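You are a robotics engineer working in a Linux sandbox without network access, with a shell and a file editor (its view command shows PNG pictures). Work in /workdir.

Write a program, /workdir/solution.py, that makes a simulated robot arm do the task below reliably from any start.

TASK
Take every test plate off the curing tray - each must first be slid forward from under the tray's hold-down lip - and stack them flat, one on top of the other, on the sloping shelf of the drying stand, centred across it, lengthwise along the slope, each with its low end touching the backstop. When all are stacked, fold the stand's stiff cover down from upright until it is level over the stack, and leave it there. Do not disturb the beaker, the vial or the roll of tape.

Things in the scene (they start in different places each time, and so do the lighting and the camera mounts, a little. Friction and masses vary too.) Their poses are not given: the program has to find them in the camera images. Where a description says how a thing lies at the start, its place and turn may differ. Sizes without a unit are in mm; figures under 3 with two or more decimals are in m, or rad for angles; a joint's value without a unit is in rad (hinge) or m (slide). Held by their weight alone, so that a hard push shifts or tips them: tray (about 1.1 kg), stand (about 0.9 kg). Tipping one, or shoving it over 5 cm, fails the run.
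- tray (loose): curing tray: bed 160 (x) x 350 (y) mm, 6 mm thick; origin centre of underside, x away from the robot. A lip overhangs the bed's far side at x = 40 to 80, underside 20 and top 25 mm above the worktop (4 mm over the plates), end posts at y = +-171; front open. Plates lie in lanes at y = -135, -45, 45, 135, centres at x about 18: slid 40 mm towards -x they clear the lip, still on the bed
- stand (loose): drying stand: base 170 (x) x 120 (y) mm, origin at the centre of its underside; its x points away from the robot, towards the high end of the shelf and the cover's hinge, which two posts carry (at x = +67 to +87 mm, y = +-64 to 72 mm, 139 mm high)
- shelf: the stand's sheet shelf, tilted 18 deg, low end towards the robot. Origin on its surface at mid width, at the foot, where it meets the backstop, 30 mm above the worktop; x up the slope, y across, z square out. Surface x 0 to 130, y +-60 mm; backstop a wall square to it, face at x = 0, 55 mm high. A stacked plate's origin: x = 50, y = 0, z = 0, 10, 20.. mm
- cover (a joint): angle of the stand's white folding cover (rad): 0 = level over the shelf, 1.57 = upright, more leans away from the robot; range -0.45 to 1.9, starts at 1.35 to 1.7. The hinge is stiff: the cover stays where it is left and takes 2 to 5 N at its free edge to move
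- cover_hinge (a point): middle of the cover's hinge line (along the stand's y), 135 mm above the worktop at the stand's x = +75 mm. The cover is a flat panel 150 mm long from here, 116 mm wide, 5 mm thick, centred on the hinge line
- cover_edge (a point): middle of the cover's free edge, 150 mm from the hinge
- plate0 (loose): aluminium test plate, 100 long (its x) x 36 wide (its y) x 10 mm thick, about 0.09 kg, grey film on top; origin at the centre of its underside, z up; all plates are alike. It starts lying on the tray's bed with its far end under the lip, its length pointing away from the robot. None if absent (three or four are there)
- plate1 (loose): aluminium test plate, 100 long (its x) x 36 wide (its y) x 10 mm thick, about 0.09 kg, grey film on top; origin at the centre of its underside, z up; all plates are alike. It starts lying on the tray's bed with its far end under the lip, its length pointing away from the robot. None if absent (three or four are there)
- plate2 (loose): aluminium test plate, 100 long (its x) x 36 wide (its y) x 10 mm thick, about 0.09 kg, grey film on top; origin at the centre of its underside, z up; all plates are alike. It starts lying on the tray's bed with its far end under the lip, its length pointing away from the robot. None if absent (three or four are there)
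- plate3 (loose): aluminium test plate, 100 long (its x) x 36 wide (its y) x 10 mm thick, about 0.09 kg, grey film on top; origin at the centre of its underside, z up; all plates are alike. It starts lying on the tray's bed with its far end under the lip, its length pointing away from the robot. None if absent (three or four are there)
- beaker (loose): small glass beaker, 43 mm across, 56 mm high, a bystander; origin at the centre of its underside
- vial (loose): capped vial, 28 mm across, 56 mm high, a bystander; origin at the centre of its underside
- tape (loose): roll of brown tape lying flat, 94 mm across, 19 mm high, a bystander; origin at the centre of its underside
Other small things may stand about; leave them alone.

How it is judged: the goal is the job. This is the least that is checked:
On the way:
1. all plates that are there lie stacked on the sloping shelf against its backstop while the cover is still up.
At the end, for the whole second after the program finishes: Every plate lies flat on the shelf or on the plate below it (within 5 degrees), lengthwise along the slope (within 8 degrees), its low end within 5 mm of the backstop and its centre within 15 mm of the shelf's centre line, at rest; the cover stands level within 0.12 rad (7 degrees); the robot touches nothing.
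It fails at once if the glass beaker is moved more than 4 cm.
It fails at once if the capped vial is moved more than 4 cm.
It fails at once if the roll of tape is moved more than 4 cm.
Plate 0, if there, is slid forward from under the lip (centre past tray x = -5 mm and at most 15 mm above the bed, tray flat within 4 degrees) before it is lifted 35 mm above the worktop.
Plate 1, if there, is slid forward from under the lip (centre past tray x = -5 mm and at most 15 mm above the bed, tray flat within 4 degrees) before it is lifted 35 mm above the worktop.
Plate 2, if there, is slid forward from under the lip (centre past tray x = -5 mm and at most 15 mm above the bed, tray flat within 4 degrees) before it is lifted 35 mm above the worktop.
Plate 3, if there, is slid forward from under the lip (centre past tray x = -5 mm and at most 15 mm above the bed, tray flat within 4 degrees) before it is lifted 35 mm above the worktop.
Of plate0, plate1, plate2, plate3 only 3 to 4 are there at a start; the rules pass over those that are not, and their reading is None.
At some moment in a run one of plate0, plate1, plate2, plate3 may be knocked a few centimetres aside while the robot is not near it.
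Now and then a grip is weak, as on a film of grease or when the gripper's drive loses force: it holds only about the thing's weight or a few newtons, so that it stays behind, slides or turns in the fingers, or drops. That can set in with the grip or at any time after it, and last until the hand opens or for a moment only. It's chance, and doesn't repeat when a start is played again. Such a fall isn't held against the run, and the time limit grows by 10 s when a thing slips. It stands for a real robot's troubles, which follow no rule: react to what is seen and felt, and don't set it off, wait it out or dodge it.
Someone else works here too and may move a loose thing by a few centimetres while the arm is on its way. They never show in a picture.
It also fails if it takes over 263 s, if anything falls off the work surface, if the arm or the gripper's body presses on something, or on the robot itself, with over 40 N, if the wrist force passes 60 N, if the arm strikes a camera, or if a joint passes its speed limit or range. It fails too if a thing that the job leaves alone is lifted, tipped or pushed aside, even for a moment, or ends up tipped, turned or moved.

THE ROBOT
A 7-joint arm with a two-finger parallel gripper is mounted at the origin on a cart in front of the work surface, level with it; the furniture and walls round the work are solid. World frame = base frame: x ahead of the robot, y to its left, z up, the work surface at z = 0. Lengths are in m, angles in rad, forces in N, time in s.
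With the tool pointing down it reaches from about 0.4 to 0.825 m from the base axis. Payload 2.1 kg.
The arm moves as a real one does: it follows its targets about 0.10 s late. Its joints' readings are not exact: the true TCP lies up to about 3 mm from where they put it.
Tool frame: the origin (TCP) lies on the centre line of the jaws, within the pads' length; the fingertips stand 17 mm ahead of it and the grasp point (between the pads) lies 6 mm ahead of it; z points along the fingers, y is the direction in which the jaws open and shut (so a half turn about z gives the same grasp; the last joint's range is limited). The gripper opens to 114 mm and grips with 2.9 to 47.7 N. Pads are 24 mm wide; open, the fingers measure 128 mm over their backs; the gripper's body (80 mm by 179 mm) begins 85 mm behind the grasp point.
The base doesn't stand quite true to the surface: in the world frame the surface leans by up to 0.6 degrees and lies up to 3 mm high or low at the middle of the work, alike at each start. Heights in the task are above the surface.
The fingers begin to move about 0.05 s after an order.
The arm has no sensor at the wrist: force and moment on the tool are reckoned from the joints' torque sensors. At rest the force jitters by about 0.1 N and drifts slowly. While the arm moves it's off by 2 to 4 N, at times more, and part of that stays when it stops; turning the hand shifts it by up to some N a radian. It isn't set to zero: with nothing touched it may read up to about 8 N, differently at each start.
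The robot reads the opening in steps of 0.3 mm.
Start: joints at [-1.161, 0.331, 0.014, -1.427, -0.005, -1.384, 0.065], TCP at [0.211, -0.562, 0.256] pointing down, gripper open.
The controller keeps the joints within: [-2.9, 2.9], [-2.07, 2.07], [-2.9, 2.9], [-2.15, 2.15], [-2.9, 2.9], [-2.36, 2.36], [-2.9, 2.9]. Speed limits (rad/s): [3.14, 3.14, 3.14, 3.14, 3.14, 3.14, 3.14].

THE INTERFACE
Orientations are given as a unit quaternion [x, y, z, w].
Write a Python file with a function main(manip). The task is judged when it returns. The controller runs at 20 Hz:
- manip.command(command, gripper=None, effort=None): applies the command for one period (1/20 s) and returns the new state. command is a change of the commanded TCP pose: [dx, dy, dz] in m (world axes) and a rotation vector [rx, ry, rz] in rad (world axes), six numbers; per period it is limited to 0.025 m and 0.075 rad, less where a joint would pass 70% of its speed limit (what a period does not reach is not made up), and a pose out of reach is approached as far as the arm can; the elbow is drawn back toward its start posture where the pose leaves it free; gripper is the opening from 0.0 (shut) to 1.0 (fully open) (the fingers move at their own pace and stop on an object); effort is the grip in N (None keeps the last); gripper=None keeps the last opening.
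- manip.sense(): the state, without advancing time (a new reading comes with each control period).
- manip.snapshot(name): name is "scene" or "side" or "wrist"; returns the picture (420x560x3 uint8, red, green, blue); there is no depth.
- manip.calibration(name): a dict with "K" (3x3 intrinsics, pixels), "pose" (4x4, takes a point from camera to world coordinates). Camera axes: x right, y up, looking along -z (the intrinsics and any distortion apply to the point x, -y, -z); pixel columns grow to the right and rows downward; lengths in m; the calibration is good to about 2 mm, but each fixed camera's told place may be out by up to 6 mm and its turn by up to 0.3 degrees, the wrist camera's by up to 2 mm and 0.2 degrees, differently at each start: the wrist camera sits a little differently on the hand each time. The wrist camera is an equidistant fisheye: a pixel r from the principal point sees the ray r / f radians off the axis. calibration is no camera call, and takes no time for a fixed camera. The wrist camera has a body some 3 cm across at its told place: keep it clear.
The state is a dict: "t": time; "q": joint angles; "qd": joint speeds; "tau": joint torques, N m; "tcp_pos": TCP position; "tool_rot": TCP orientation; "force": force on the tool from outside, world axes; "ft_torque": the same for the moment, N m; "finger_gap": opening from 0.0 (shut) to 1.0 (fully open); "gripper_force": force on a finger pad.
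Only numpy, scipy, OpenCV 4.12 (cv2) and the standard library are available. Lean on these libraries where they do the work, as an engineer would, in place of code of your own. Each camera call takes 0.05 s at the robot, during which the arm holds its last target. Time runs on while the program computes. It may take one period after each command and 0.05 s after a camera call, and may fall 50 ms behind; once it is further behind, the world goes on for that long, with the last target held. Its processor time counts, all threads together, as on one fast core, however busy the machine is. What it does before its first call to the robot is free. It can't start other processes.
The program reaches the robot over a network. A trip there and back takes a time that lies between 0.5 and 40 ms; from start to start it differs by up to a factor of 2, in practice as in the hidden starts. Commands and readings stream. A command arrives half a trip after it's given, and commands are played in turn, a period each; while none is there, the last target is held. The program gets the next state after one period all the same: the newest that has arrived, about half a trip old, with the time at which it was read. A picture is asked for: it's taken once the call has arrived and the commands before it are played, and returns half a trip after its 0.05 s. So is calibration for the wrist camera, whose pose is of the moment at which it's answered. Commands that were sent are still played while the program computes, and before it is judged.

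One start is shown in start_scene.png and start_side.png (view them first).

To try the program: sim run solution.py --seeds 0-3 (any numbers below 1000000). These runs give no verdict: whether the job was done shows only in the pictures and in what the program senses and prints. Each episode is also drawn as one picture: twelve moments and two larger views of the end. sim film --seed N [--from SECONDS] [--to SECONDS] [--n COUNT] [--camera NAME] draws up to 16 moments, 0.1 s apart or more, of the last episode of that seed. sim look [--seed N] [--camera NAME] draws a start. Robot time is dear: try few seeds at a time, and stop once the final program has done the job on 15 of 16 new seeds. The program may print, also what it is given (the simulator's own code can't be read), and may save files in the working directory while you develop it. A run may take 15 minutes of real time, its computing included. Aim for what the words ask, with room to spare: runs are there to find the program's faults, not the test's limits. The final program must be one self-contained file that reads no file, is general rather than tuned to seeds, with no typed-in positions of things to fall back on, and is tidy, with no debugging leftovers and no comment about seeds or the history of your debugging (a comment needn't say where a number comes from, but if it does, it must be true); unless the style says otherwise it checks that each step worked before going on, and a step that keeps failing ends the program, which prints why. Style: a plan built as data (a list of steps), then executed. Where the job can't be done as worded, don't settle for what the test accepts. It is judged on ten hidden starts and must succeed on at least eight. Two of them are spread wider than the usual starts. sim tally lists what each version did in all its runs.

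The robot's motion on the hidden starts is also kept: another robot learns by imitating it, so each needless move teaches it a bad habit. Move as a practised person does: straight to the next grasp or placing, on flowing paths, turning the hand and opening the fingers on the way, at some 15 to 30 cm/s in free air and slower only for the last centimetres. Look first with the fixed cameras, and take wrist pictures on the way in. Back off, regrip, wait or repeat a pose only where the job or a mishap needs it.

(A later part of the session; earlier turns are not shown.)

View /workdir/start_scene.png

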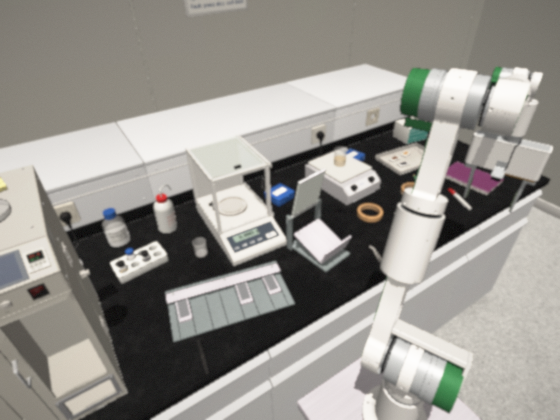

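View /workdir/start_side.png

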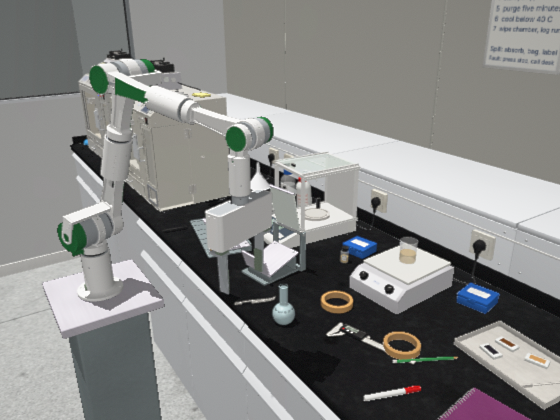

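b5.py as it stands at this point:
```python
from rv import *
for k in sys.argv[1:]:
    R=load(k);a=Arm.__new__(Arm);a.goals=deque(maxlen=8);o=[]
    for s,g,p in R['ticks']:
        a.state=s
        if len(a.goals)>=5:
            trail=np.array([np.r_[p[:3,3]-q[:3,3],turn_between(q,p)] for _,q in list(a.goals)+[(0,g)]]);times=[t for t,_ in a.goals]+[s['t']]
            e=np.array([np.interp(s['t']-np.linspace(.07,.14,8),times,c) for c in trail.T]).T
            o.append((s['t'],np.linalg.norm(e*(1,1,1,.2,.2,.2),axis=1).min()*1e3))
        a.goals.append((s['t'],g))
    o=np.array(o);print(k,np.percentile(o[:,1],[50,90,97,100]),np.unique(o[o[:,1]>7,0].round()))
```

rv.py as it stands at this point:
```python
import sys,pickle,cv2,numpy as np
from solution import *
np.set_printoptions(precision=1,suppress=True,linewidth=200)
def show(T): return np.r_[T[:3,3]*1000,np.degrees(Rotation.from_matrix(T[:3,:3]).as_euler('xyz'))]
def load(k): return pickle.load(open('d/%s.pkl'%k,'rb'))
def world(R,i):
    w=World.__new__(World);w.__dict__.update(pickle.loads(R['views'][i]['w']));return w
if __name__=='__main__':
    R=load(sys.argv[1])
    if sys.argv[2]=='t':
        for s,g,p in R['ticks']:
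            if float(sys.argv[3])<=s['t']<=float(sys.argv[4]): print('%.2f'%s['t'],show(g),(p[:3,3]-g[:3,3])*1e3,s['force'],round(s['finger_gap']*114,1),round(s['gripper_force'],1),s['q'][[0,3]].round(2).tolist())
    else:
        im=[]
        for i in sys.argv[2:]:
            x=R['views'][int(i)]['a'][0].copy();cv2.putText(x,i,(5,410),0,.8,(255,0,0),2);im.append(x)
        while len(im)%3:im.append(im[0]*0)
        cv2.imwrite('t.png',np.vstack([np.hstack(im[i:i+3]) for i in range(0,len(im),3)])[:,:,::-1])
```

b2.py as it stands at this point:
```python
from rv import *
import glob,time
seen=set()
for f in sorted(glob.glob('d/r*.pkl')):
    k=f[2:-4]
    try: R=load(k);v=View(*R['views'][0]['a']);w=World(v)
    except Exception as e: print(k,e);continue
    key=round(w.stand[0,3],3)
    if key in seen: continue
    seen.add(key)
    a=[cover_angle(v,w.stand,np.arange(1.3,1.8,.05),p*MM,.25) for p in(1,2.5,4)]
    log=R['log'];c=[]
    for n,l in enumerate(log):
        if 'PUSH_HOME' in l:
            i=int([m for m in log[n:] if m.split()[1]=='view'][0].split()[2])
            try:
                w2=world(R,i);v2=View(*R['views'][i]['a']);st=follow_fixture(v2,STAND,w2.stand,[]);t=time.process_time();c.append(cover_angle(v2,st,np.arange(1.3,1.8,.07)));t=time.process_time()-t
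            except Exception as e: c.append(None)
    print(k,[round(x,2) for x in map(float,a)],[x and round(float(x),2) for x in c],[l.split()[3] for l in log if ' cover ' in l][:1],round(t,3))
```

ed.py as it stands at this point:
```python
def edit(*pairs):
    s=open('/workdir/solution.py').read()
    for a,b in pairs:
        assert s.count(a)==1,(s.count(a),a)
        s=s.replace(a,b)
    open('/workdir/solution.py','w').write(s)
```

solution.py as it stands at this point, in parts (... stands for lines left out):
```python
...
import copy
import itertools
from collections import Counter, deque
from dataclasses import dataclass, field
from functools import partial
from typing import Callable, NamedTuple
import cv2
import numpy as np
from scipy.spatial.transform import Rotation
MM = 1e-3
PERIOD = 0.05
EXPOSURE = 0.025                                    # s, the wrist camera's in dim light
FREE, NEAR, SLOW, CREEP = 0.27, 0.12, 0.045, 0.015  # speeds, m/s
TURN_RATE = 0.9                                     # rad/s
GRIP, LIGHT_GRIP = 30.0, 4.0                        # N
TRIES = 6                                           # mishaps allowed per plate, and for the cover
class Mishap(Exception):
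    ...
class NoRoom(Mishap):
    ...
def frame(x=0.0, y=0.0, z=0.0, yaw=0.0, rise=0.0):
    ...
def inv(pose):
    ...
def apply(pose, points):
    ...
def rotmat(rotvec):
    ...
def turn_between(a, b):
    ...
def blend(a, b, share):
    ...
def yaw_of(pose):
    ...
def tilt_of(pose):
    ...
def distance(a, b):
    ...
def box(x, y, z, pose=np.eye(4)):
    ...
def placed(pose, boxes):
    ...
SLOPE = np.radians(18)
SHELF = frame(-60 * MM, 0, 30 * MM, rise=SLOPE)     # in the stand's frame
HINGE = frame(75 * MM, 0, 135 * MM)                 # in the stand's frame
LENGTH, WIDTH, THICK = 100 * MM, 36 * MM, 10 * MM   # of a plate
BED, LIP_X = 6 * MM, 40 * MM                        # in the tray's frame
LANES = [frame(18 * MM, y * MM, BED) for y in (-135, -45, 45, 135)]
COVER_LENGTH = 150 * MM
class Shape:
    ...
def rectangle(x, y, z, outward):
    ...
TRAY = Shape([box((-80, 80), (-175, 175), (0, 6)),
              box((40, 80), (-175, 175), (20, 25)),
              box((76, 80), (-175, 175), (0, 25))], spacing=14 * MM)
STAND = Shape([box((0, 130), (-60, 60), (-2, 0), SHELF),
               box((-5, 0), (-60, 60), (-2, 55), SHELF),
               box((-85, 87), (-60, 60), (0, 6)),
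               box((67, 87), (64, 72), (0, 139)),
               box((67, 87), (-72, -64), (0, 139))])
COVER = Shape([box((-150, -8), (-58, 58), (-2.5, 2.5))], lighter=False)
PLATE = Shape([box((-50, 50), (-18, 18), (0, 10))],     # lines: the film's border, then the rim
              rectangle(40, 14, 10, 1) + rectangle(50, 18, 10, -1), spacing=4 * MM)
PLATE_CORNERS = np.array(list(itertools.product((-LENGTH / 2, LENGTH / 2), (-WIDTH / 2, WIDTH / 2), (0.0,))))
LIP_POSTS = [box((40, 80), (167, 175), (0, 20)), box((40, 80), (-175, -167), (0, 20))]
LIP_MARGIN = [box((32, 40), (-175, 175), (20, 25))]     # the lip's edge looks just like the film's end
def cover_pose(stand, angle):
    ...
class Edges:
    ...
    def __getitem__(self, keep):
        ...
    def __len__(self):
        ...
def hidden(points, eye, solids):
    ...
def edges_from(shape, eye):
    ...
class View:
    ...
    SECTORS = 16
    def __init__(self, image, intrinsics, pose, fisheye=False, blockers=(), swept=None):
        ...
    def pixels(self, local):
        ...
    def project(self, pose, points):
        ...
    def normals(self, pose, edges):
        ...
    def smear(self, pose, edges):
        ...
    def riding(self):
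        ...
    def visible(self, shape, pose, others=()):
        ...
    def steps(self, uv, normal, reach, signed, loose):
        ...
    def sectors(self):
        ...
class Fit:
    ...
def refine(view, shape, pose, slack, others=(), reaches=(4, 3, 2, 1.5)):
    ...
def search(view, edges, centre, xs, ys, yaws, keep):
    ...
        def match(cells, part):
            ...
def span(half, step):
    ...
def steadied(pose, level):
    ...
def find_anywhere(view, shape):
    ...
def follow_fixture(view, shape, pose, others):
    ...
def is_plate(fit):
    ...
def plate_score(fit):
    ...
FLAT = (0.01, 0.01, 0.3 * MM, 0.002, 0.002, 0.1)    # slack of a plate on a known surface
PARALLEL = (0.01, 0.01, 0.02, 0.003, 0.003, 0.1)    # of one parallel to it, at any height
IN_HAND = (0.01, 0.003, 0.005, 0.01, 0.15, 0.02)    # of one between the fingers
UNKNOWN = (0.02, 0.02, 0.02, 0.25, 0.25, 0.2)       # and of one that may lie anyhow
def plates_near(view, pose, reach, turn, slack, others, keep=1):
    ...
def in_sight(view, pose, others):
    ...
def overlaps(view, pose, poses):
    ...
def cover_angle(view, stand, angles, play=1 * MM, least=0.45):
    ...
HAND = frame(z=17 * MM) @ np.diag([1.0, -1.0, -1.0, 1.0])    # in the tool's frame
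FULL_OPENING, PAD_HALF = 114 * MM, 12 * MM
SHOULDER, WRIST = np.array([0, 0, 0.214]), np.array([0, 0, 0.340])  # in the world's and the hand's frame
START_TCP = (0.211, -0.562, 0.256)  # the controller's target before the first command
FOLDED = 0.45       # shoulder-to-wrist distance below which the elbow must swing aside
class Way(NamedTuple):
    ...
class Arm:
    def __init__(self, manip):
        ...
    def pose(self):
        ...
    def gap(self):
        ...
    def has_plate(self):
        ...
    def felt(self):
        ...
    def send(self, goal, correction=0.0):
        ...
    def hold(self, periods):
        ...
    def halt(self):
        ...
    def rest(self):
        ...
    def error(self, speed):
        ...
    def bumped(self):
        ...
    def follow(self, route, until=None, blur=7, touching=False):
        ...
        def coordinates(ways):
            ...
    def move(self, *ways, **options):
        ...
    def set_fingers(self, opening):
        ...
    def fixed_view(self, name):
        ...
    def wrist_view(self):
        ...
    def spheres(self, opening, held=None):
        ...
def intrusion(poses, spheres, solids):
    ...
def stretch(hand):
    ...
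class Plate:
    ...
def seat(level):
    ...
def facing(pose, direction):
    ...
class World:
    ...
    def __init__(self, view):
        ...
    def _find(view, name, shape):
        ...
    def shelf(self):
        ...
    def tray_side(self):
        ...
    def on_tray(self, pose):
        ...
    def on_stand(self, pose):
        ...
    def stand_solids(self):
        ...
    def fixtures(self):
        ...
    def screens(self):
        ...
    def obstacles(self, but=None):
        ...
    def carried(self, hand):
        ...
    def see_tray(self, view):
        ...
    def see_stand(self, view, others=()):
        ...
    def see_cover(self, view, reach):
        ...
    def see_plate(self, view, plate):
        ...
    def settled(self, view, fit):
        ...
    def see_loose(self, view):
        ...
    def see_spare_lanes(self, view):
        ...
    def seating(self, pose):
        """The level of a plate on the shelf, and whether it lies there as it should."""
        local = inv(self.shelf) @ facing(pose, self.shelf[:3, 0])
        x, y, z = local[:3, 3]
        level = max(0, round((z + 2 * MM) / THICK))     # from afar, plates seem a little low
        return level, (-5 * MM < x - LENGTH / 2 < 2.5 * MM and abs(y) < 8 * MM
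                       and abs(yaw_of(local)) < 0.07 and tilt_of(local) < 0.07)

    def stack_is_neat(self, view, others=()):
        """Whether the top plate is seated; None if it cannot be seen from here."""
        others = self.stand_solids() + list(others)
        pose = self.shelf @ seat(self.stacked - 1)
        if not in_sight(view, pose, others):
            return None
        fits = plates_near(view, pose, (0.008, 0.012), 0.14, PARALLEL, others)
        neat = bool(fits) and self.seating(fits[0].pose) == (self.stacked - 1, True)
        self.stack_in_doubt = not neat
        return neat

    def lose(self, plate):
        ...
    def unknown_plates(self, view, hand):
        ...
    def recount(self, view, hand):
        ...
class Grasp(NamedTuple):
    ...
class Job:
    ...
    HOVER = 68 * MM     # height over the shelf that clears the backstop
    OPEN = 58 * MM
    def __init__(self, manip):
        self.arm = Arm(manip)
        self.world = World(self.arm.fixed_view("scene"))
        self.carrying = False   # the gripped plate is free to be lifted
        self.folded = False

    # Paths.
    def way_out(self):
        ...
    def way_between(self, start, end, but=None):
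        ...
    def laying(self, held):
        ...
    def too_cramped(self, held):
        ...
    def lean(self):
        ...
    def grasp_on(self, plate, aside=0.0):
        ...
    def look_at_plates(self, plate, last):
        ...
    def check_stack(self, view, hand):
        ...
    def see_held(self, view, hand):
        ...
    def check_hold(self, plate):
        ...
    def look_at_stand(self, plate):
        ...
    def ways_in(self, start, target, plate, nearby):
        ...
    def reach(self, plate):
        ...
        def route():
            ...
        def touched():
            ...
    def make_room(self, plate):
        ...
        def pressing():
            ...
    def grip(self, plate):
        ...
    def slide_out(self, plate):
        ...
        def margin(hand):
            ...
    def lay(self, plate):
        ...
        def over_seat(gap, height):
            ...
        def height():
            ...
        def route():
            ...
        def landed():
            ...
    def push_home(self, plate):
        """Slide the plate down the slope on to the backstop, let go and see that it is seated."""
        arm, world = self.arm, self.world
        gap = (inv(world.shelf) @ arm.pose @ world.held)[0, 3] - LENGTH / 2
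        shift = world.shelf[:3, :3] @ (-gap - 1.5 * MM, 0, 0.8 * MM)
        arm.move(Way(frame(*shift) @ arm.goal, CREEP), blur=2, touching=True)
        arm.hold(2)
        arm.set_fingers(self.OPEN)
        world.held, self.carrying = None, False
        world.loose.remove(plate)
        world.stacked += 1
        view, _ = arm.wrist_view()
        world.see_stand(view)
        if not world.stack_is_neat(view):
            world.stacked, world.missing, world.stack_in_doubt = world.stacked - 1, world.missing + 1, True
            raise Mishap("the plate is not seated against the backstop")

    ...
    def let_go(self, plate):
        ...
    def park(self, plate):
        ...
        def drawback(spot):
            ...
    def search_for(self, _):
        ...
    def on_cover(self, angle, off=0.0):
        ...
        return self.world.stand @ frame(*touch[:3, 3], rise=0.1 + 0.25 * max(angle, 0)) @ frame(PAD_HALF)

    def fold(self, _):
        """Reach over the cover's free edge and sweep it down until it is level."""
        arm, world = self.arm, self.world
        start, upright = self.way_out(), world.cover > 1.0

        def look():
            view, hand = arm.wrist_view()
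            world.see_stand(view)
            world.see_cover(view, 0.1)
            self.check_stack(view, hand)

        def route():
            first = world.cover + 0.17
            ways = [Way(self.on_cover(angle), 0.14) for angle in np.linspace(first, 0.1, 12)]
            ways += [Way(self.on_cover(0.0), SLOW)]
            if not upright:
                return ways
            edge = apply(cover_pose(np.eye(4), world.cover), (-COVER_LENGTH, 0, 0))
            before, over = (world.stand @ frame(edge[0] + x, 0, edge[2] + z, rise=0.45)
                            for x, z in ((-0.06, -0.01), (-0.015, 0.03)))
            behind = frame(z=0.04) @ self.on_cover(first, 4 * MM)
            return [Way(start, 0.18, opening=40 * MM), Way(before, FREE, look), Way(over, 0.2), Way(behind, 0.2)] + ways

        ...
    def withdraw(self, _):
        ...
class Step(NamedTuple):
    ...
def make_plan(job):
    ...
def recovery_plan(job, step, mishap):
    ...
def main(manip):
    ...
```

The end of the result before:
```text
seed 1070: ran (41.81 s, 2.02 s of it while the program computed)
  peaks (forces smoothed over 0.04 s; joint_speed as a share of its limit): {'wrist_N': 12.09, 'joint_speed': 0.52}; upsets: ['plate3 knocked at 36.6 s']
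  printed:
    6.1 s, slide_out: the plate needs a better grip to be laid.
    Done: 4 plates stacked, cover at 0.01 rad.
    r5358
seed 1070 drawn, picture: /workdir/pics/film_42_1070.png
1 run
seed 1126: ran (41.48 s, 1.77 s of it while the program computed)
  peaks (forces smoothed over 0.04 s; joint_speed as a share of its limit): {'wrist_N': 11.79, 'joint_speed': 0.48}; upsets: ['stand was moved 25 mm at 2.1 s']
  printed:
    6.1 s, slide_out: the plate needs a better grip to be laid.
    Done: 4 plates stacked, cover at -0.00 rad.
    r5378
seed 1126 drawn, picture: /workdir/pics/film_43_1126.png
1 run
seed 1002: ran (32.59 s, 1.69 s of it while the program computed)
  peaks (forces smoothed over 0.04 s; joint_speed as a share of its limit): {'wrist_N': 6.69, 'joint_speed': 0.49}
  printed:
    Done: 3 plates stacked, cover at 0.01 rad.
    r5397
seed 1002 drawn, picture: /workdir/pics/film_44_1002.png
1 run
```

```bash
cd /workdir && for k in r5358 r5378 r5397; do echo == $k; grep -E "world|landed|seating|##|cover|grasp|neat False|plate False" d/$k.txt | sed 's/np\.//g; s/  */ /g' | cut -c1-130 | awk '!/grasp/ || $1<10'; done; python3 b5.py r5358 r5378 r5397; sim tally | tail -2; python3 - <<'E'
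from rv import *
R=load('r5358');print([(i,round(v['t'],1)) for i,v in enumerate(R['views'])])
E
python3 rv.py r5358 2 3 5 26 27 28
```

View /workdir/pics/film_42_1070.png

```text
== r5358
0.01 world [509.7 214.3 -0.1 -0. 0. 4.1] [479.9 -82.9 0.1 -0. 0. 9.8] 1.557 4 0.53
0.01 grasp [-32. 0. 6.5 -0. -14.3 -0. ] (0.058, False_, 77) 7
3.31 grasp [-32. 0. 6.5 -0. -14.3 -0. ] (0.058, False_, 77) 11
4.10 grasp [-32. -0. 6.5 -0. -14.3 0. ] (0.058, False_, 77) 11
6.10 ## 6.1 s, slide_out: the plate needs a better grip to be laid.
6.52 grasp [-8. 0. 4.9 0. 6.9 -0. ] (0.058, False_, float64(11.357473797834936)) 11
7.45 grasp [-14. -0. 4.9 0. 6.9 0. ] (0.058, False_, float64(17.622906653164975)) 11
11.28 landed [52.3 -0.3 -0.6 0. -0. -0. ] [-4. 0.3 12.1]
12.04 seating (0, True_) [49.6 0.6 -0.4 0. 0. 0.1]
17.01 seating (0, True_) [49.3 1.3 0.3 0. -0. 0. ]
18.68 landed [52. -0.6 9.4 -0. 0. -0.1] [-2.9 0. 10.5]
19.40 seating (1, True_) [49.7 -0.2 10.1 0. 0. 0. ]
24.90 seating (1, True_) [50.1 0.5 10.2 0. -0. -0.1]
26.46 landed [52.2 -0.6 19.1 -0. -0. -0. ] [-3.8 1.3 10.8]
27.23 seating (2, True_) [49.7 -0.7 19.8 0. 0. 0.1]
33.36 seating (2, True_) [50.2 0.5 20.8 0. 0. -0.3]
34.84 landed [52.2 -0.5 29.5 -0. 0. -0.2] [-3.4 2.3 12.6]
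35.56 seating (3, True_) [49.6 -1.1 29.6 0. 0. -0. ]
36.62 cover True 1.564 15
36.62 seating (3, True_) [48.3 -1.3 25.4 0. 0. 0.1]
40.44 cover True 0.007 31
40.44 ## Done: 4 plates stacked, cover at 0.01 rad.
== r5378
0.01 world [532.4 172.2 0.1 0. -0. -5.6] [ 474.7 -120.3 0. -0. 0. 7. ] 1.687 4 0.56
0.01 grasp [-22. 0. 6.5 -0. -14.3 -0. ] (0.058, False_, 67) 11
3.27 grasp [-32. 0. 4.2 0. 3.4 -0. ] (0.058, False_, float64(42.664229117706704)) 7
4.01 grasp [ 0. -0. 6.5 -0. -14.3 0. ] (0.058, False_, 45) 15
6.10 ## 6.1 s, slide_out: the plate needs a better grip to be laid.
6.51 grasp [ 0. 0. 4.2 -0. 3.4 -0. ] (0.058, False_, 0) 3
7.36 grasp [-0. 0. 4.2 -0. 3.4 0. ] (0.058, False_, 0) 4
10.97 landed [52.3 -0.3 -0.6 0. -0. -0. ] [-5.2 0.7 12.8]
11.73 seating (0, True_) [49.5 -0.2 -0.4 0. 0. -0. ]
16.66 seating (0, True_) [50.1 0.4 0.1 0. -0. -0.1]
18.28 landed [52.4 -0.7 8.9 -0. -0. -0.1] [-3.5 -0.9 5.8]
19.04 seating (1, True_) [49.6 -0.7 9.3 -0. 0. -0.1]
24.45 seating (1, True_) [50.3 -0.2 9.9 -0. -0. -0.1]
25.97 landed [52.4 -0.7 18.8 -0. -0.1 -0.5] [-3.2 0.7 9.5]
26.73 seating (2, True_) [50. -2. 19.9 0. 0. -1. ]
32.70 seating (2, True_) [50.6 -1.5 20.2 0. -0. -0.9]
34.07 landed [52.3 -1.2 29.1 -0.1 -0. -0.5] [-2.9 -0. 8.5]
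34.83 seating (3, True_) [49.5 -0.9 29.8 0. 0. -0.3]
35.94 cover True 1.695 11
35.94 seating (2, True_) [46.6 -1.1 19.7 0. 0. -0.5]
35.94 neat False 8
36.26 seating (3, True_) [50.6 -1.5 29.4 0. 0. 0.3]
40.12 cover True -0.002 26
40.12 ## Done: 4 plates stacked, cover at -0.00 rad.
== r5397
0.01 world [497. 185.4 0.3 -0. -0. -0.9] [ 435.1 -171.9 0.1 -0. -0. 10.3] 1.418 3 0.55
0.01 grasp [ 0. 0. 4. -0. 2.3 -0. ] (0.058, False_, 0) 4
3.32 grasp [ 0. 0. 4. -0. 2.3 0. ] (0.058, False_, 0) 3
4.05 grasp [-0. -0. 4. -0. 2.3 -0. ] (0.058, False_, 0) 3
8.87 landed [51.7 -0. -2.5 -0. 0. -0. ] [-0.4 0.4 -0.3]
9.58 seating (0, True_) [49.5 0.1 -0.3 -0. -0. -0.1]
9.58 grasp [-0. 0. 4.2 -0. 3.4 -0. ] (0.058, False_, 0) 4
15.11 seating (0, True_) [47.7 -3. -4.3 -0. -0. -0.4]
16.88 landed [52. -0.2 7.3 -0. -0. 0. ] [0.4 1.2 1.1]
17.59 seating (1, True_) [49.6 0.5 9.8 -0. -0. -0.1]
23.70 seating (1, True_) [48.8 -1.5 7.1 -0. -0. -0.2]
25.39 landed [51.8 -0.1 17.4 -0. 0. 0. ] [ 1.7 -0.8 0.1]
26.10 seating (2, True_) [49.6 0.8 19.9 -0. -0. -0.1]
27.22 cover True 1.434 11
27.22 seating (1, True_) [47. 0.6 12.7 0. 0. -0.1]
27.22 neat False 8
27.52 seating (2, True_) [48.2 0.6 15.7 -0. -0. 0.1]
31.23 cover True 0.01 27
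31.23 ## Done: 3 plates stacked, cover at 0.01 rad.
r5358 [1.9 3.9 5.9 8.8] [13. 21. 29. 32. 36. 37. 40.]
r5378 [ 1.9  4.2  6.3 12.1] [ 3.  4. 12. 13. 21. 31. 40.]
r5397 [2.2 4.3 6.  9.3] [10. 11. 18. 19. 27. 28.]
version 13, dev.py: 4 runs, on seeds 100,1002,1070,1126; peak wrist force 12 N, highest fall 3 mm, largest shift of a thing to be left alone 0 mm
The program as it stands hasn't run.
[(0, 0.0), (1, 3.3), (2, 4.1), (3, 6.1), (4, 6.5), (5, 7.5), (6, 9.7), (7, 10.2), (8, 12.0), (9, 13.3), (10, 14.1), (11, 16.0), (12, 17.0), (13, 17.7), (14, 19.4), (15, 20.8), (16, 21.7), (17, 23.6), (18, 24.9), (19, 25.6), (20, 27.2), (21, 28.9), (22, 29.8), (23, 31.7), (24, 33.4), (25, 34.0), (26, 35.6), (27, 36.6), (28, 40.4)]
```

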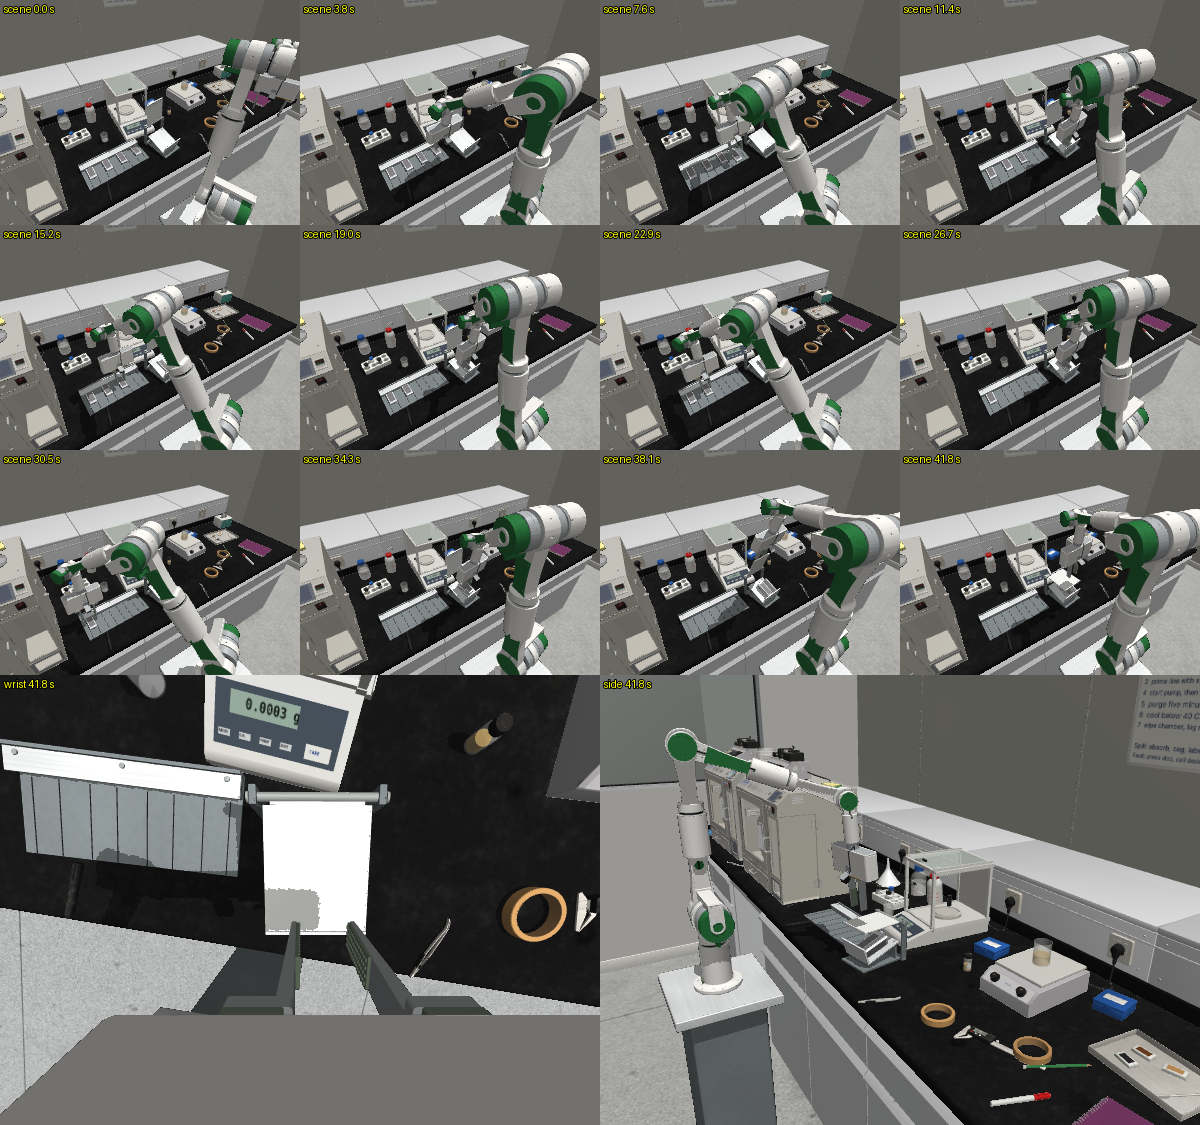

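```bash
cd /workdir && sim film --seed 1070 --from 36.2 --to 39.2 --n 16 --camera wrist; sim film --seed 1070 --from 36.2 --to 41.7 --n 4 --camera side; python3 rv.py r5358 t 35.5 38.5 | cut -c1-90 | awk 'NR%3==1'
```

```text
picture: /workdir/pics/part_2_1070.png
picture: /workdir/pics/part_3_1070.png
35.61 [456.9 -93.3  76.   -0.1 -12.5  10.6] [-0.4 -0.9 -1.4] [ 2.4  3.7 -1.3] 57.7 0.0 [0.
35.76 [453.8 -93.9  85.9  -0.1 -12.5  10.6] [ 1.  -0.1 -9.1] [ 1.8  3.5 -3.1] 58.0 0.0 [0.
35.91 [450.8 -94.5 113.   -0.1 -13.3  10.6] [ -1.8   0.1 -20.8] [ 1.3  2.  -2.6] 58.0 0.0 
36.06 [459.1 -93.3 149.7  -0.1 -15.9  10.6] [ -8.3  -1.2 -26.3] [ 0.6  2.  -2.2] 50.5 0.0 
36.21 [470.6 -91.6 188.5  -0.1 -19.   10.5] [ -9.6  -1.6 -27.2] [ 0.   2.9 -2.8] 40.5 0.0 
36.36 [482.2 -89.9 227.2  -0.  -22.1  10.5] [-10.1  -3.4 -27.4] [ 2.6  3.8 -2.9] 39.9 0.0 
36.51 [494.9 -87.9 263.9  -0.  -24.8  10.5] [-11.1  -8.  -24.7] [ 0.8  1.4 -1.7] 39.9 0.0 
36.77 [513.7 -85.2 288.9   0.  -25.7  10.5] [-13.1  -1.8 -13.8] [-0.7  2.8 -0.8] 39.9 0.0 
36.92 [536.5 -81.2 306.1   0.  -26.   10.5] [-16.1  -4.8 -10.6] [ 0.9  3.3 -1.5] 39.9 0.0 
37.08 [563.5 -76.3 310.5   0.  -27.8  10.5] [-18.6  -4.7  -1.6] [1.5 2.5 0.5] 39.9 0.0 [0.
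37.23 [587.1 -71.9 304.8   0.  -30.   10.5] [-14.6  -3.    4.1] [ 1.9  1.8 -0.3] 39.9 0.0 
37.38 [591.5 -71.1 287.8   0.  -30.5  10.5] [ 0.6  4.2 14.2] [1.7 3.2 1.8] 39.9 0.0 [0.09,
37.52 [585.  -72.3 272.4   0.  -29.9  10.5] [ 6.9  4.5 11.1] [ 2.9  5.4 -0.5] 39.9 0.0 [0.
37.67 [567.3 -75.6 269.7   0.  -28.   10.5] [13.   3.9 -0.1] [ 3.   3.8 -0.8] 39.9 0.0 [0.
37.83 [546.8 -79.4 267.8   0.  -25.7  10.5] [15.2  4.   0.9] [ 5.9  3.5 -2.5] 39.9 0.9 [0.
37.98 [526.8 -83.1 262.5   0.  -23.4  10.5] [14.1  3.4  3.3] [ 5.4  6.  -2.4] 39.9 1.0 [0.
38.12 [508.  -86.6 254.    0.  -21.1  10.5] [13.   3.   5.3] [ 5.7  2.9 -0.8] 39.9 1.2 [0.
38.27 [490.7 -89.8 242.6   0.  -18.8  10.5] [13.6  2.6  8.2] [6.2 3.3 0.4] 39.9 1.3 [0.05,
38.42 [475.3 -92.6 228.6   0.  -16.6  10.5] [11.2  2.2  9.3] [4.4 3.3 0.4] 39.9 1.2 [0.04,
```

View /workdir/pics/part_2_1070.png

View /workdir/pics/part_3_1070.png

View /workdir/t.png

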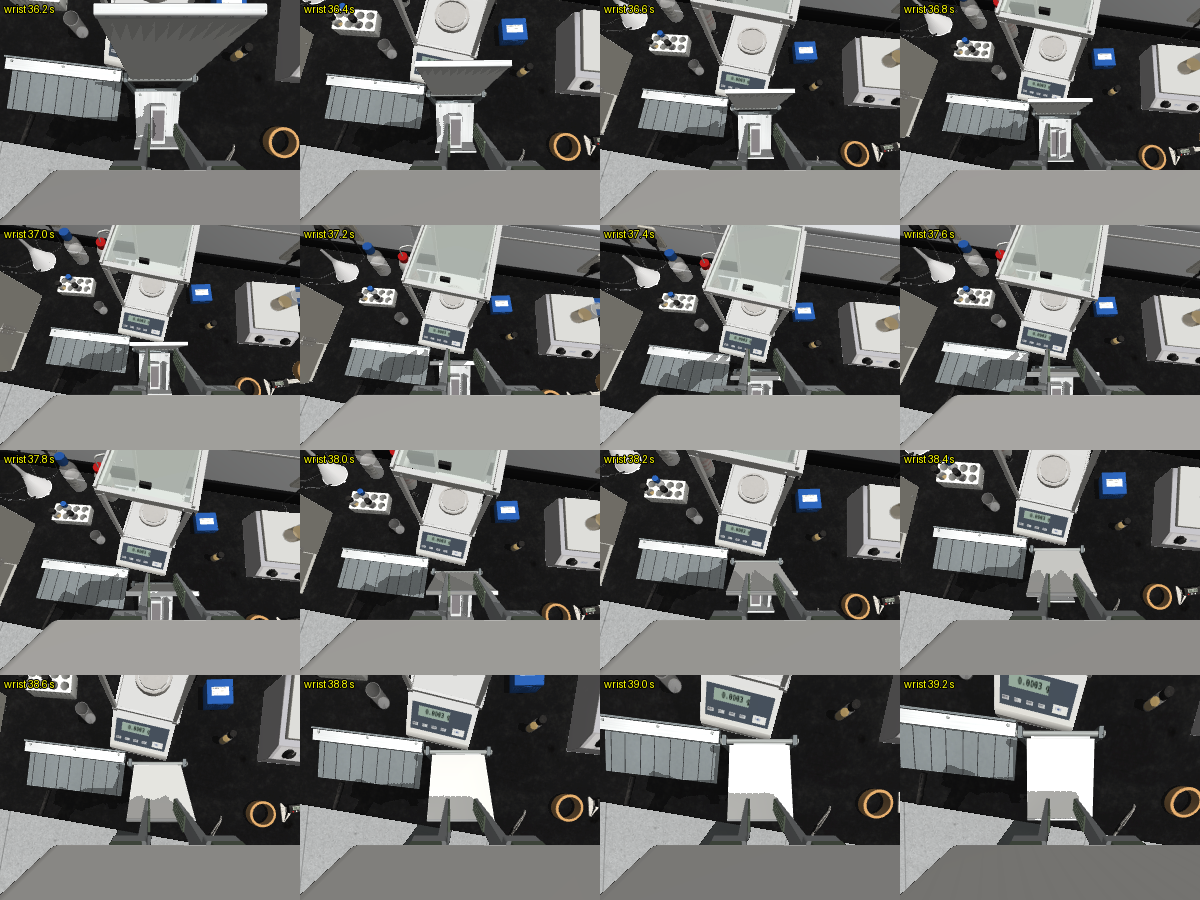

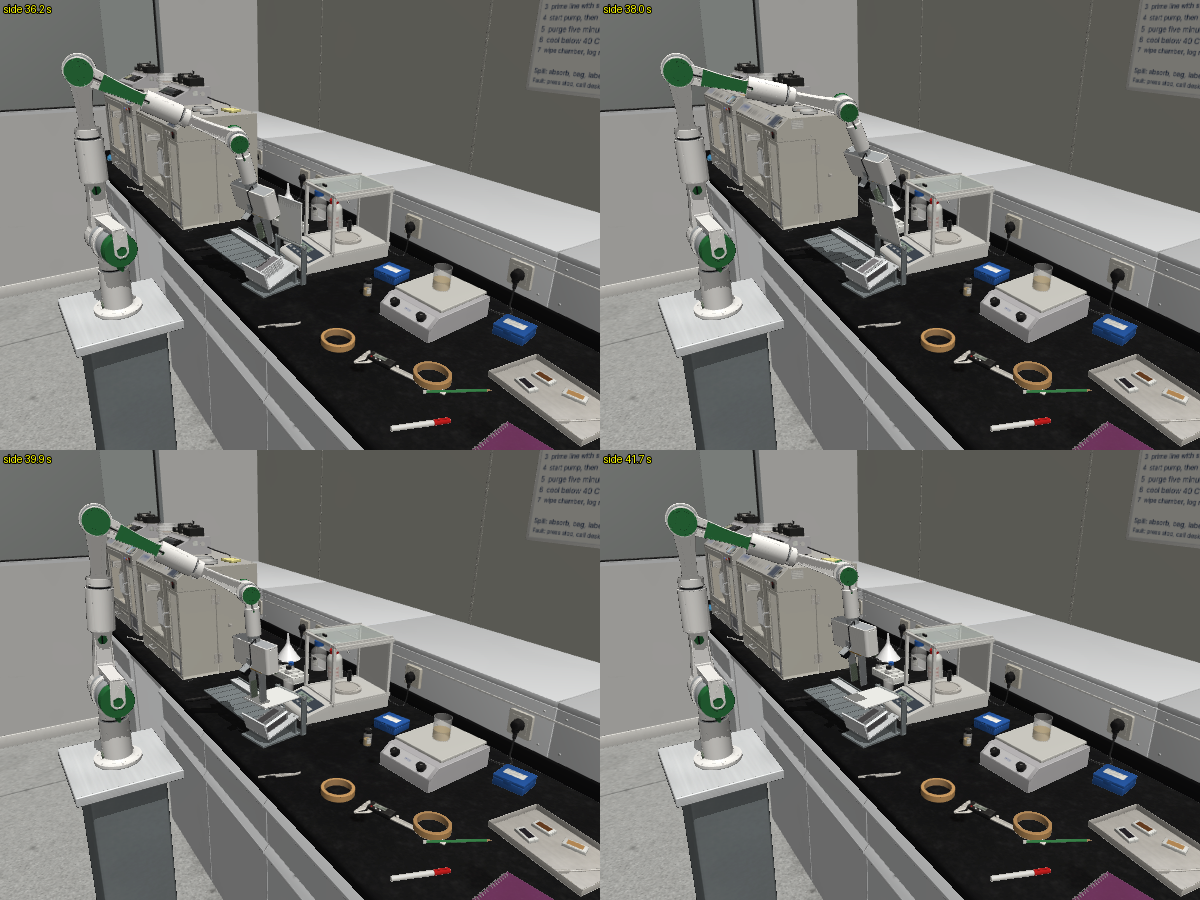

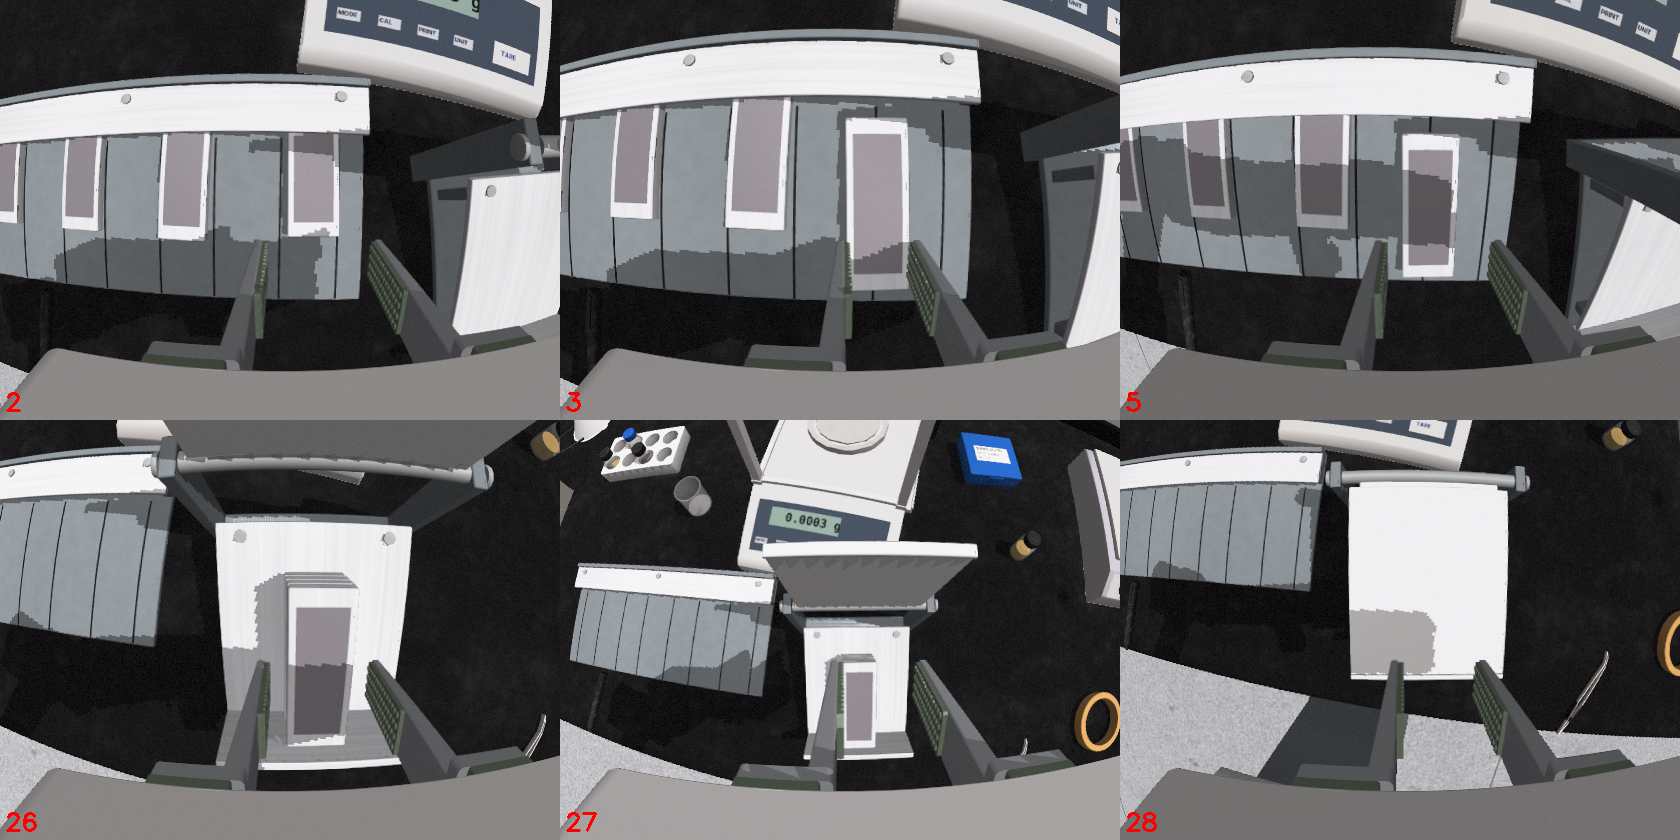

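```bash
cd /workdir && cat > b2.py <<'E'
from rv import *
R=load('r5358');j=Job.__new__(Job);j.arm=Arm.__new__(Arm)
mount=j.arm.mount=inv(R['views'][26]['hand'])@R['views'][26]['a'][2]
im,K=R['views'][26]['a'][:2]
j.world=w=world(R,27)
def view(hand,gap):
    half=gap/2;parts=[box((-40,40),(-90,90),(126,220))]
    for side in(-1,1):parts+=[box((-12,12),sorted((side*half,side*(half+8))),(0,60)),box((-15,15),sorted((side*(half+2),side*(half+14))),(60,130))]
    return View(im,K,hand@mount,True,placed(hand,parts))
for c in(1.35,1.5,1.6,1.7):
    w.cover=c;edge=apply(cover_pose(np.eye(4),c),(-COVER_LENGTH,0,0))
    before,over=(w.stand@frame(edge[0]+x,0,edge[2]+z,rise=.45) for x,z in((-.06,-.01),(-.015,.03)))
    P=dict(before=before,over=over,behind=frame(z=.04)@j.on_cover(c+.17,.004),first=j.on_cover(c+.17),mid=j.on_cover(c+.08),touch=j.on_cover(c))
    for n,h in P.items():
        print(c,n,[np.bincount(view(h,58).visible(PLATE,w.shelf@seat(l),w.stand_solids()).line,minlength=8)[:4] for l in(2,3)],round(distance(h,w.shelf@seat(3)),3))
E
python3 b2.py; python3 rv.py r5378 27 28 26;
```

```text
1.35 before [array([20, 20,  7,  7]), array([20, 20,  7,  7])] 0.197
1.35 over [array([20, 20,  7,  7]), array([20, 20,  7,  7])] 0.242
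1.35 behind [array([2, 2, 0, 0]), array([2, 2, 0, 7])] 0.262
1.35 first [array([1, 1, 0, 0]), array([1, 1, 0, 0])] 0.224
1.35 mid [array([7, 7, 0, 7]), array([6, 6, 0, 7])] 0.218
1.35 touch [array([11, 11,  0,  7]), array([10, 10,  0,  7])] 0.212
1.5 before [array([20, 20,  7,  7]), array([20, 20,  7,  7])] 0.202
1.5 over [array([16, 16,  0,  7]), array([14, 14,  0,  7])] 0.251
1.5 behind [array([0, 0, 0, 0]), array([0, 0, 0, 0])] 0.269
1.5 first [array([0, 0, 0, 0]), array([0, 0, 0, 0])] 0.233
1.5 mid [array([0, 0, 0, 0]), array([0, 0, 0, 0])] 0.228
1.5 touch [array([4, 4, 0, 7]), array([2, 2, 0, 7])] 0.222
1.6 before [array([20, 20,  7,  7]), array([20, 20,  7,  7])] 0.205
1.6 over [array([12, 12,  0,  7]), array([10, 10,  0,  7])] 0.256
1.6 behind [array([0, 0, 0, 0]), array([0, 0, 0, 0])] 0.274
1.6 first [array([0, 0, 0, 0]), array([0, 0, 0, 0])] 0.238
1.6 mid [array([0, 0, 0, 0]), array([0, 0, 0, 0])] 0.234
1.6 touch [array([0, 0, 0, 0]), array([0, 0, 0, 0])] 0.229
1.7 before [array([18, 18,  0,  7]), array([16, 16,  0,  7])] 0.207
1.7 over [array([7, 7, 0, 7]), array([6, 6, 0, 7])] 0.26
1.7 behind [array([0, 0, 0, 0]), array([0, 0, 0, 0])] 0.277
1.7 first [array([0, 0, 0, 0]), array([0, 0, 0, 0])] 0.243
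1.7 mid [array([0, 0, 0, 0]), array([0, 0, 0, 0])] 0.239
1.7 touch [array([0, 0, 0, 0]), array([0, 0, 0, 0])] 0.235
```

```bash
cd /workdir && cat > e1.py <<'E'
from ed import edit
edit(
('''        fits = plates_near(view, pose, (0.008, 0.012), 0.14, PARALLEL, others)
        neat = bool(fits) and self.seating(fits[0].pose) == (self.stacked - 1, True)
''','''        # From afar the top plate's level does not show, so one that has slid off is looked for beside the stack.
        afar = distance(view.pose, pose) > 0.34
        fits = plates_near(view, pose, (0.008, 0.012), 0.14, FLAT if afar else PARALLEL, others)
        neat = bool(fits) and self.seating(fits[0].pose) == (self.stacked - 1, True)
        if neat and afar:
            beside = [fit for y in (-0.046, 0.046)
                      for fit in plates_near(view, self.shelf @ seat(0) @ frame(y=y), (0.008, 0.014), 0.28, FLAT, others)]
            neat = all(overlaps(view, fit.pose, [pose]) for fit in beside)
'''),
('''        self.folded = False

''','''        self.final_check = False    # the stack is to be seen once more before the cover hides it
        self.folded = False

'''),
('''        self.carrying = False   # the''','''        self.carrying = False       # the'''),
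('''        world.stacked += 1
''','''        world.stacked += 1
        self.final_check = True
'''),
('''        def look():
            view, hand = arm.wrist_view()
            world.see_stand(view)
            world.see_cover(view, 0.1)
            self.check_stack(view, hand)
''','''        def look_at_cover():
            view, _ = arm.wrist_view()
            world.see_stand(view)
            world.see_cover(view, 0.1)

        def look_at_stack():
            if self.final_check:
                self.final_check = False    # a closer look overrules this one
                view, hand = arm.wrist_view()
                world.see_stand(view)
                self.check_stack(view, hand)
'''),
('''            before, over = (world.stand @ frame(edge[0] + x, 0, edge[2] + z, rise=0.45)
                            for x, z in ((-0.06, -0.01), (-0.015, 0.03)))
''','''            before, over = (world.stand @ frame(edge[0] + x, 0, edge[2] + z, rise=rise)
                            for x, z, rise in ((-0.06, -0.01, 0.4), (-0.015, 0.03, 0.33)))
'''),
('''            return [Way(start, 0.18, opening=40 * MM), Way(before, FREE, look), Way(over, 0.2), Way(behind, 0.2)] + ways
''','''            return [Way(start, 0.18), Way(before, FREE, look_at_cover), Way(over, 0.2, look_at_stack),
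                    Way(behind, 0.2)] + ways
'''),
)
E
python3 e1.py; sed -i 's/rise=.45) for x,z in((-.06,-.01),(-.015,.03))/rise=r) for x,z,r in((-.06,-.01,.4),(-.015,.03,.33))/' b2.py; cat >> b2.py <<'E'
sp=j.arm.spheres(.058)
for c in(1.3,1.35,1.5,1.7):
  w.cover=c;edge=apply(cover_pose(np.eye(4),c),(-COVER_LENGTH,0,0))
  for r0 in (.45,.4,.33):
    before,over=(w.stand@frame(edge[0]+x,0,edge[2]+z,rise=r) for x,z,r in((-.06,-.01,r0),(-.015,.03,.33)))
    st=w.shelf@frame(.052,0,.068)@frame(rise=-.06)
    d=intrusion([blend(st,before,s) for s in np.linspace(0,1,20)],sp[-1:],w.stand_solids())
    print(c,r0,(d[0]*1e3).round(1),(d.max()*1e3).round(1),d.argmax(),(intrusion([blend(st,before,s) for s in np.linspace(0,1,20)],sp[:-1],w.stand_solids()).max()*1e3).round(1))
E
python3 b2.py | grep -v -E "first|mid|touch|behind"
cat > b6.py <<'E'
from rv import *
import glob,time
for f in sorted(glob.glob('d/r*.pkl')):
    k=f[2:-4];R=load(k)
    for i,V in enumerate(R['views']):
        if not V['w'] or not V['a'][3]: continue
        try: w=world(R,i);w.held
        except Exception: continue
        v=View(*V['a'])
        if not w.stacked or w.cover<1 or w.held is not None or distance(v.pose,w.shelf@seat(w.stacked-1))<.34 or abs(apply(inv(w.stand),V['hand'][:3,3])[1])>.03 : continue
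        w.see_stand(v);t=time.process_time();r=w.stack_is_neat(v)
        print(k,i,len(w.loose),round(distance(v.pose,w.shelf@seat(w.stacked-1)),2),r,round(time.process_time()-t,3))
E
python3 b6.py
```

```text
1.35 before [array([20, 20,  7,  7]), array([20, 20,  7,  7])] 0.197
1.35 over [array([20, 20,  7,  7]), array([20, 20,  7,  7])] 0.242
1.5 before [array([20, 20,  7,  7]), array([20, 20,  7,  7])] 0.202
1.5 over [array([20, 20,  7,  7]), array([20, 20,  7,  7])] 0.251
1.6 before [array([20, 20,  7,  7]), array([20, 20,  7,  7])] 0.205
1.6 over [array([20, 20,  7,  7]), array([19, 19,  0,  7])] 0.256
1.7 before [array([20, 20,  7,  7]), array([19, 19,  0,  7])] 0.207
1.7 over [array([17, 17,  0,  7]), array([15, 15,  0,  7])] 0.26
1.3 0.45 -10.3 -10.3 0 -40.5
1.3 0.4 -10.3 -10.3 0 -40.5
1.3 0.33 -10.3 -10.3 0 -40.5
1.35 0.45 -15.1 -15.1 0 -40.5
1.35 0.4 -15.1 -15.1 0 -40.5
1.35 0.33 -15.1 -15.1 0 -40.5
1.5 0.45 -33.8 -33.8 0 -40.5
1.5 0.4 -33.8 -33.8 0 -40.5
1.5 0.33 -33.8 -33.8 0 -40.5
1.7 0.45 -62.8 -62.8 0 -40.5
1.7 0.4 -62.8 -62.8 0 -40.5
1.7 0.33 -62.8 -62.5 1 -40.5
r1410 19 0 0.38 True 0.024
r1605 19 0 0.39 True 0.022
r1606 19 0 0.38 True 0.022
r1608 19 0 0.39 True 0.023
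r1609 19 0 0.39 True 0.023
r1751 19 0 0.39 True 0.022
r1752 25 0 0.37 True 0.022
r1753 19 0 0.38 True 0.021
r1754 27 0 0.38 True 0.023
r1794 25 0 0.38 True 0.023
r1802 25 0 0.37 True 0.023
r1818 25 0 0.36 True 0.023
r2042 54 0 0.37 False 0.008
r2042 55 0 0.39 True 0.024
r2268 34 0 0.38 True 0.025
r2290 44 0 0.38 True 0.025
r2388 37 0 0.38 False 0.009
r2508 37 0 0.37 False 0.008
r2534 49 0 0.38 True 0.023
r3093 29 0 0.37 True 0.025
r5358 27 0 0.38 True 0.024
r5378 27 0 0.39 True 0.022
r5378 28 0 0.41 True 0.017
r5397 19 0 0.38 True 0.026
r5397 20 0 0.4 True 0.025
```

```bash
cd /workdir && cat > b2.py <<'E'
from rv import *
np.set_printoptions(precision=2)
o=[]
for k,i in(('r2042',54),('r2388',37),('r2508',37)):
    R=load(k);w=world(R,i);v=View(*R['views'][i]['a']);w.see_stand(v);pose=w.shelf@seat(w.stacked-1);o.append(R['views'][i]['a'][0][140:380,160:440,::-1])
    for sl in(FLAT,PARALLEL):
        e=v.visible(PLATE,pose,w.stand_solids());s=search(v,e,pose,span(.008,.002),span(.012,.002),span(.14,.07),1)[0];f=refine(v,PLATE,s,sl,w.stand_solids())
        print(k,w.stacked,show(inv(w.shelf)@f.pose),f.lines,f.support,np.bincount(e.line))
cv2.imwrite('t.png',cv2.resize(np.hstack(o),None,fx=2,fy=2))
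E
python3 b2.py
```

View /workdir/t.png

```text
r2042 4 [49.88  1.45 29.99  0.   -0.    0.06] [1.   0.44 1.   1.   0.91 0.12 0.   1.  ] 0.8333788584643949 [20 20  7  7 25 15  9  9]
r2042 4 [49.43  1.33 28.43  0.    0.    0.08] [1.   0.44 1.   1.   0.91 0.12 0.   0.89] 0.8231729876506513 [20 20  7  7 25 15  9  9]
r2388 4 [51.6  -0.59 29.95  0.   -0.01 -0.52] [0.55 1.   0.   1.   0.18 0.94 0.17 0.96] 0.6233028133331888 [20 20  7  7 25 25  9  9]
r2388 4 [48.8  -0.68 15.81  0.    0.01 -0.17] [1.   1.   1.   1.   0.44 0.99 1.   1.  ] 0.8844003542843099 [20 20  7  7 25 25  9  9]
r2508 4 [49.95  1.2  29.97  0.   -0.    0.16] [1.   0.44 1.   1.   0.93 0.27 0.   1.  ] 0.7226213955515497 [20 20  7  7 25 25  9  9]
r2508 4 [48.5   0.82 25.27  0.    0.02  0.34] [1.   0.75 1.   1.   0.93 0.33 0.   1.  ] 0.7916493589893154 [20 20  7  7 25 25  9  9]
```

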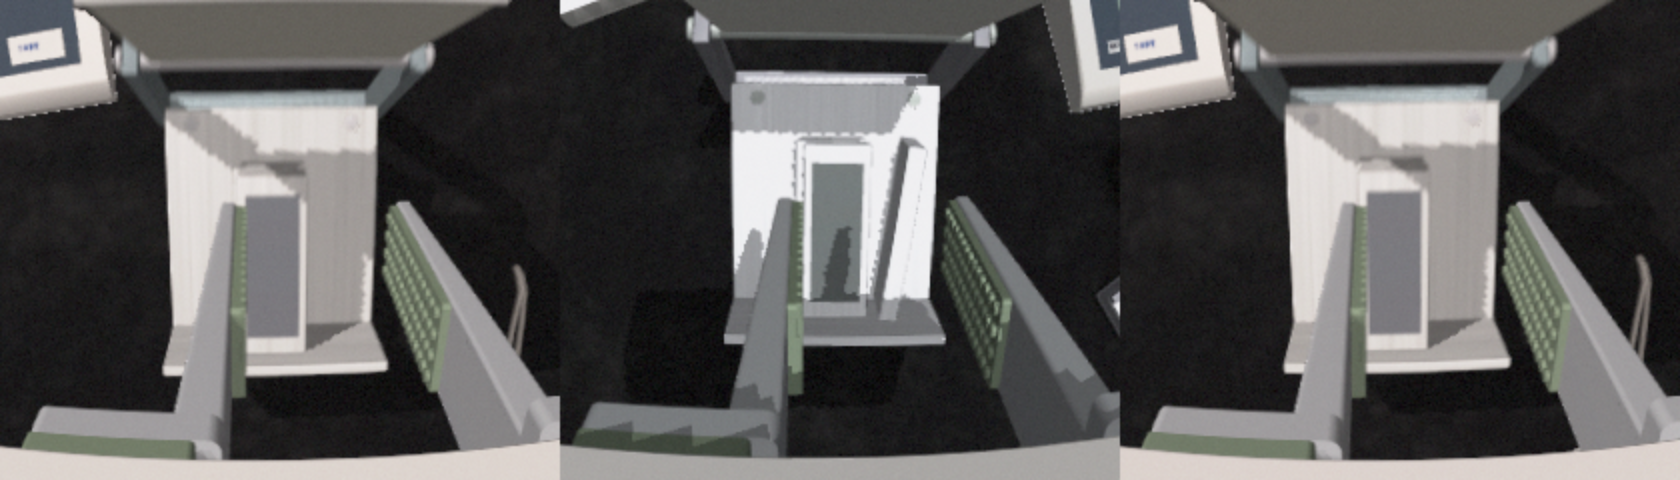

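```bash
cd /workdir && cat > e1.py <<'E'
from ed import edit
s=open('solution.py').read()
def cut(a,b): return s[s.index(a):s.index(b)]
edit((cut("        # From afar the top","        self.stack_in_doubt = not neat"),
'''        # From afar the top plate's level is unsure, so one that has slid off is also looked for beside the stack.
        afar = distance(view.pose, pose) > 0.34
        fits = plates_near(view, pose, (0.008, 0.012), 0.14, PARALLEL, others)
        neat = (bool(fits) and self.seating(fits[0].pose)[1]
                and (-12 if afar else -7) * MM < (inv(pose) @ fits[0].pose)[2, 3] < 4 * MM)
        if neat and afar:
            sides = [self.shelf @ seat(0) @ frame(y=side * 0.046) for side in (-1, 1)]
            beside = [fit for side in sides for fit in plates_near(view, side, (0.008, 0.014), 0.28, FLAT, others)]
            neat = all(overlaps(view, fit.pose, [pose]) for fit in beside)
'''),
("     # from afar, plates seem a little low","     # plates seem a little low"))
E
python3 e1.py; python3 b6.py | grep -v True; awk 'length>120{print FNR": "length}' solution.py; sim run dev.py --seeds 1070
```

```text
r2042 54 0 0.37 False 0.007
r2388 37 0 0.38 False 0.008
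seed 1070: ran (41.84 s, 1.99 s of it while the program computed)
  peaks (forces smoothed over 0.04 s; joint_speed as a share of its limit): {'wrist_N': 12.86, 'joint_speed': 0.52}; upsets: ['plate3 knocked at 36.6 s']
  printed:
    6.1 s, slide_out: the plate needs a better grip to be laid.
    Done: 4 plates stacked, cover at 0.01 rad.
    r5661
seed 1070 drawn, picture: /workdir/pics/film_45_1070.png
1 run
```

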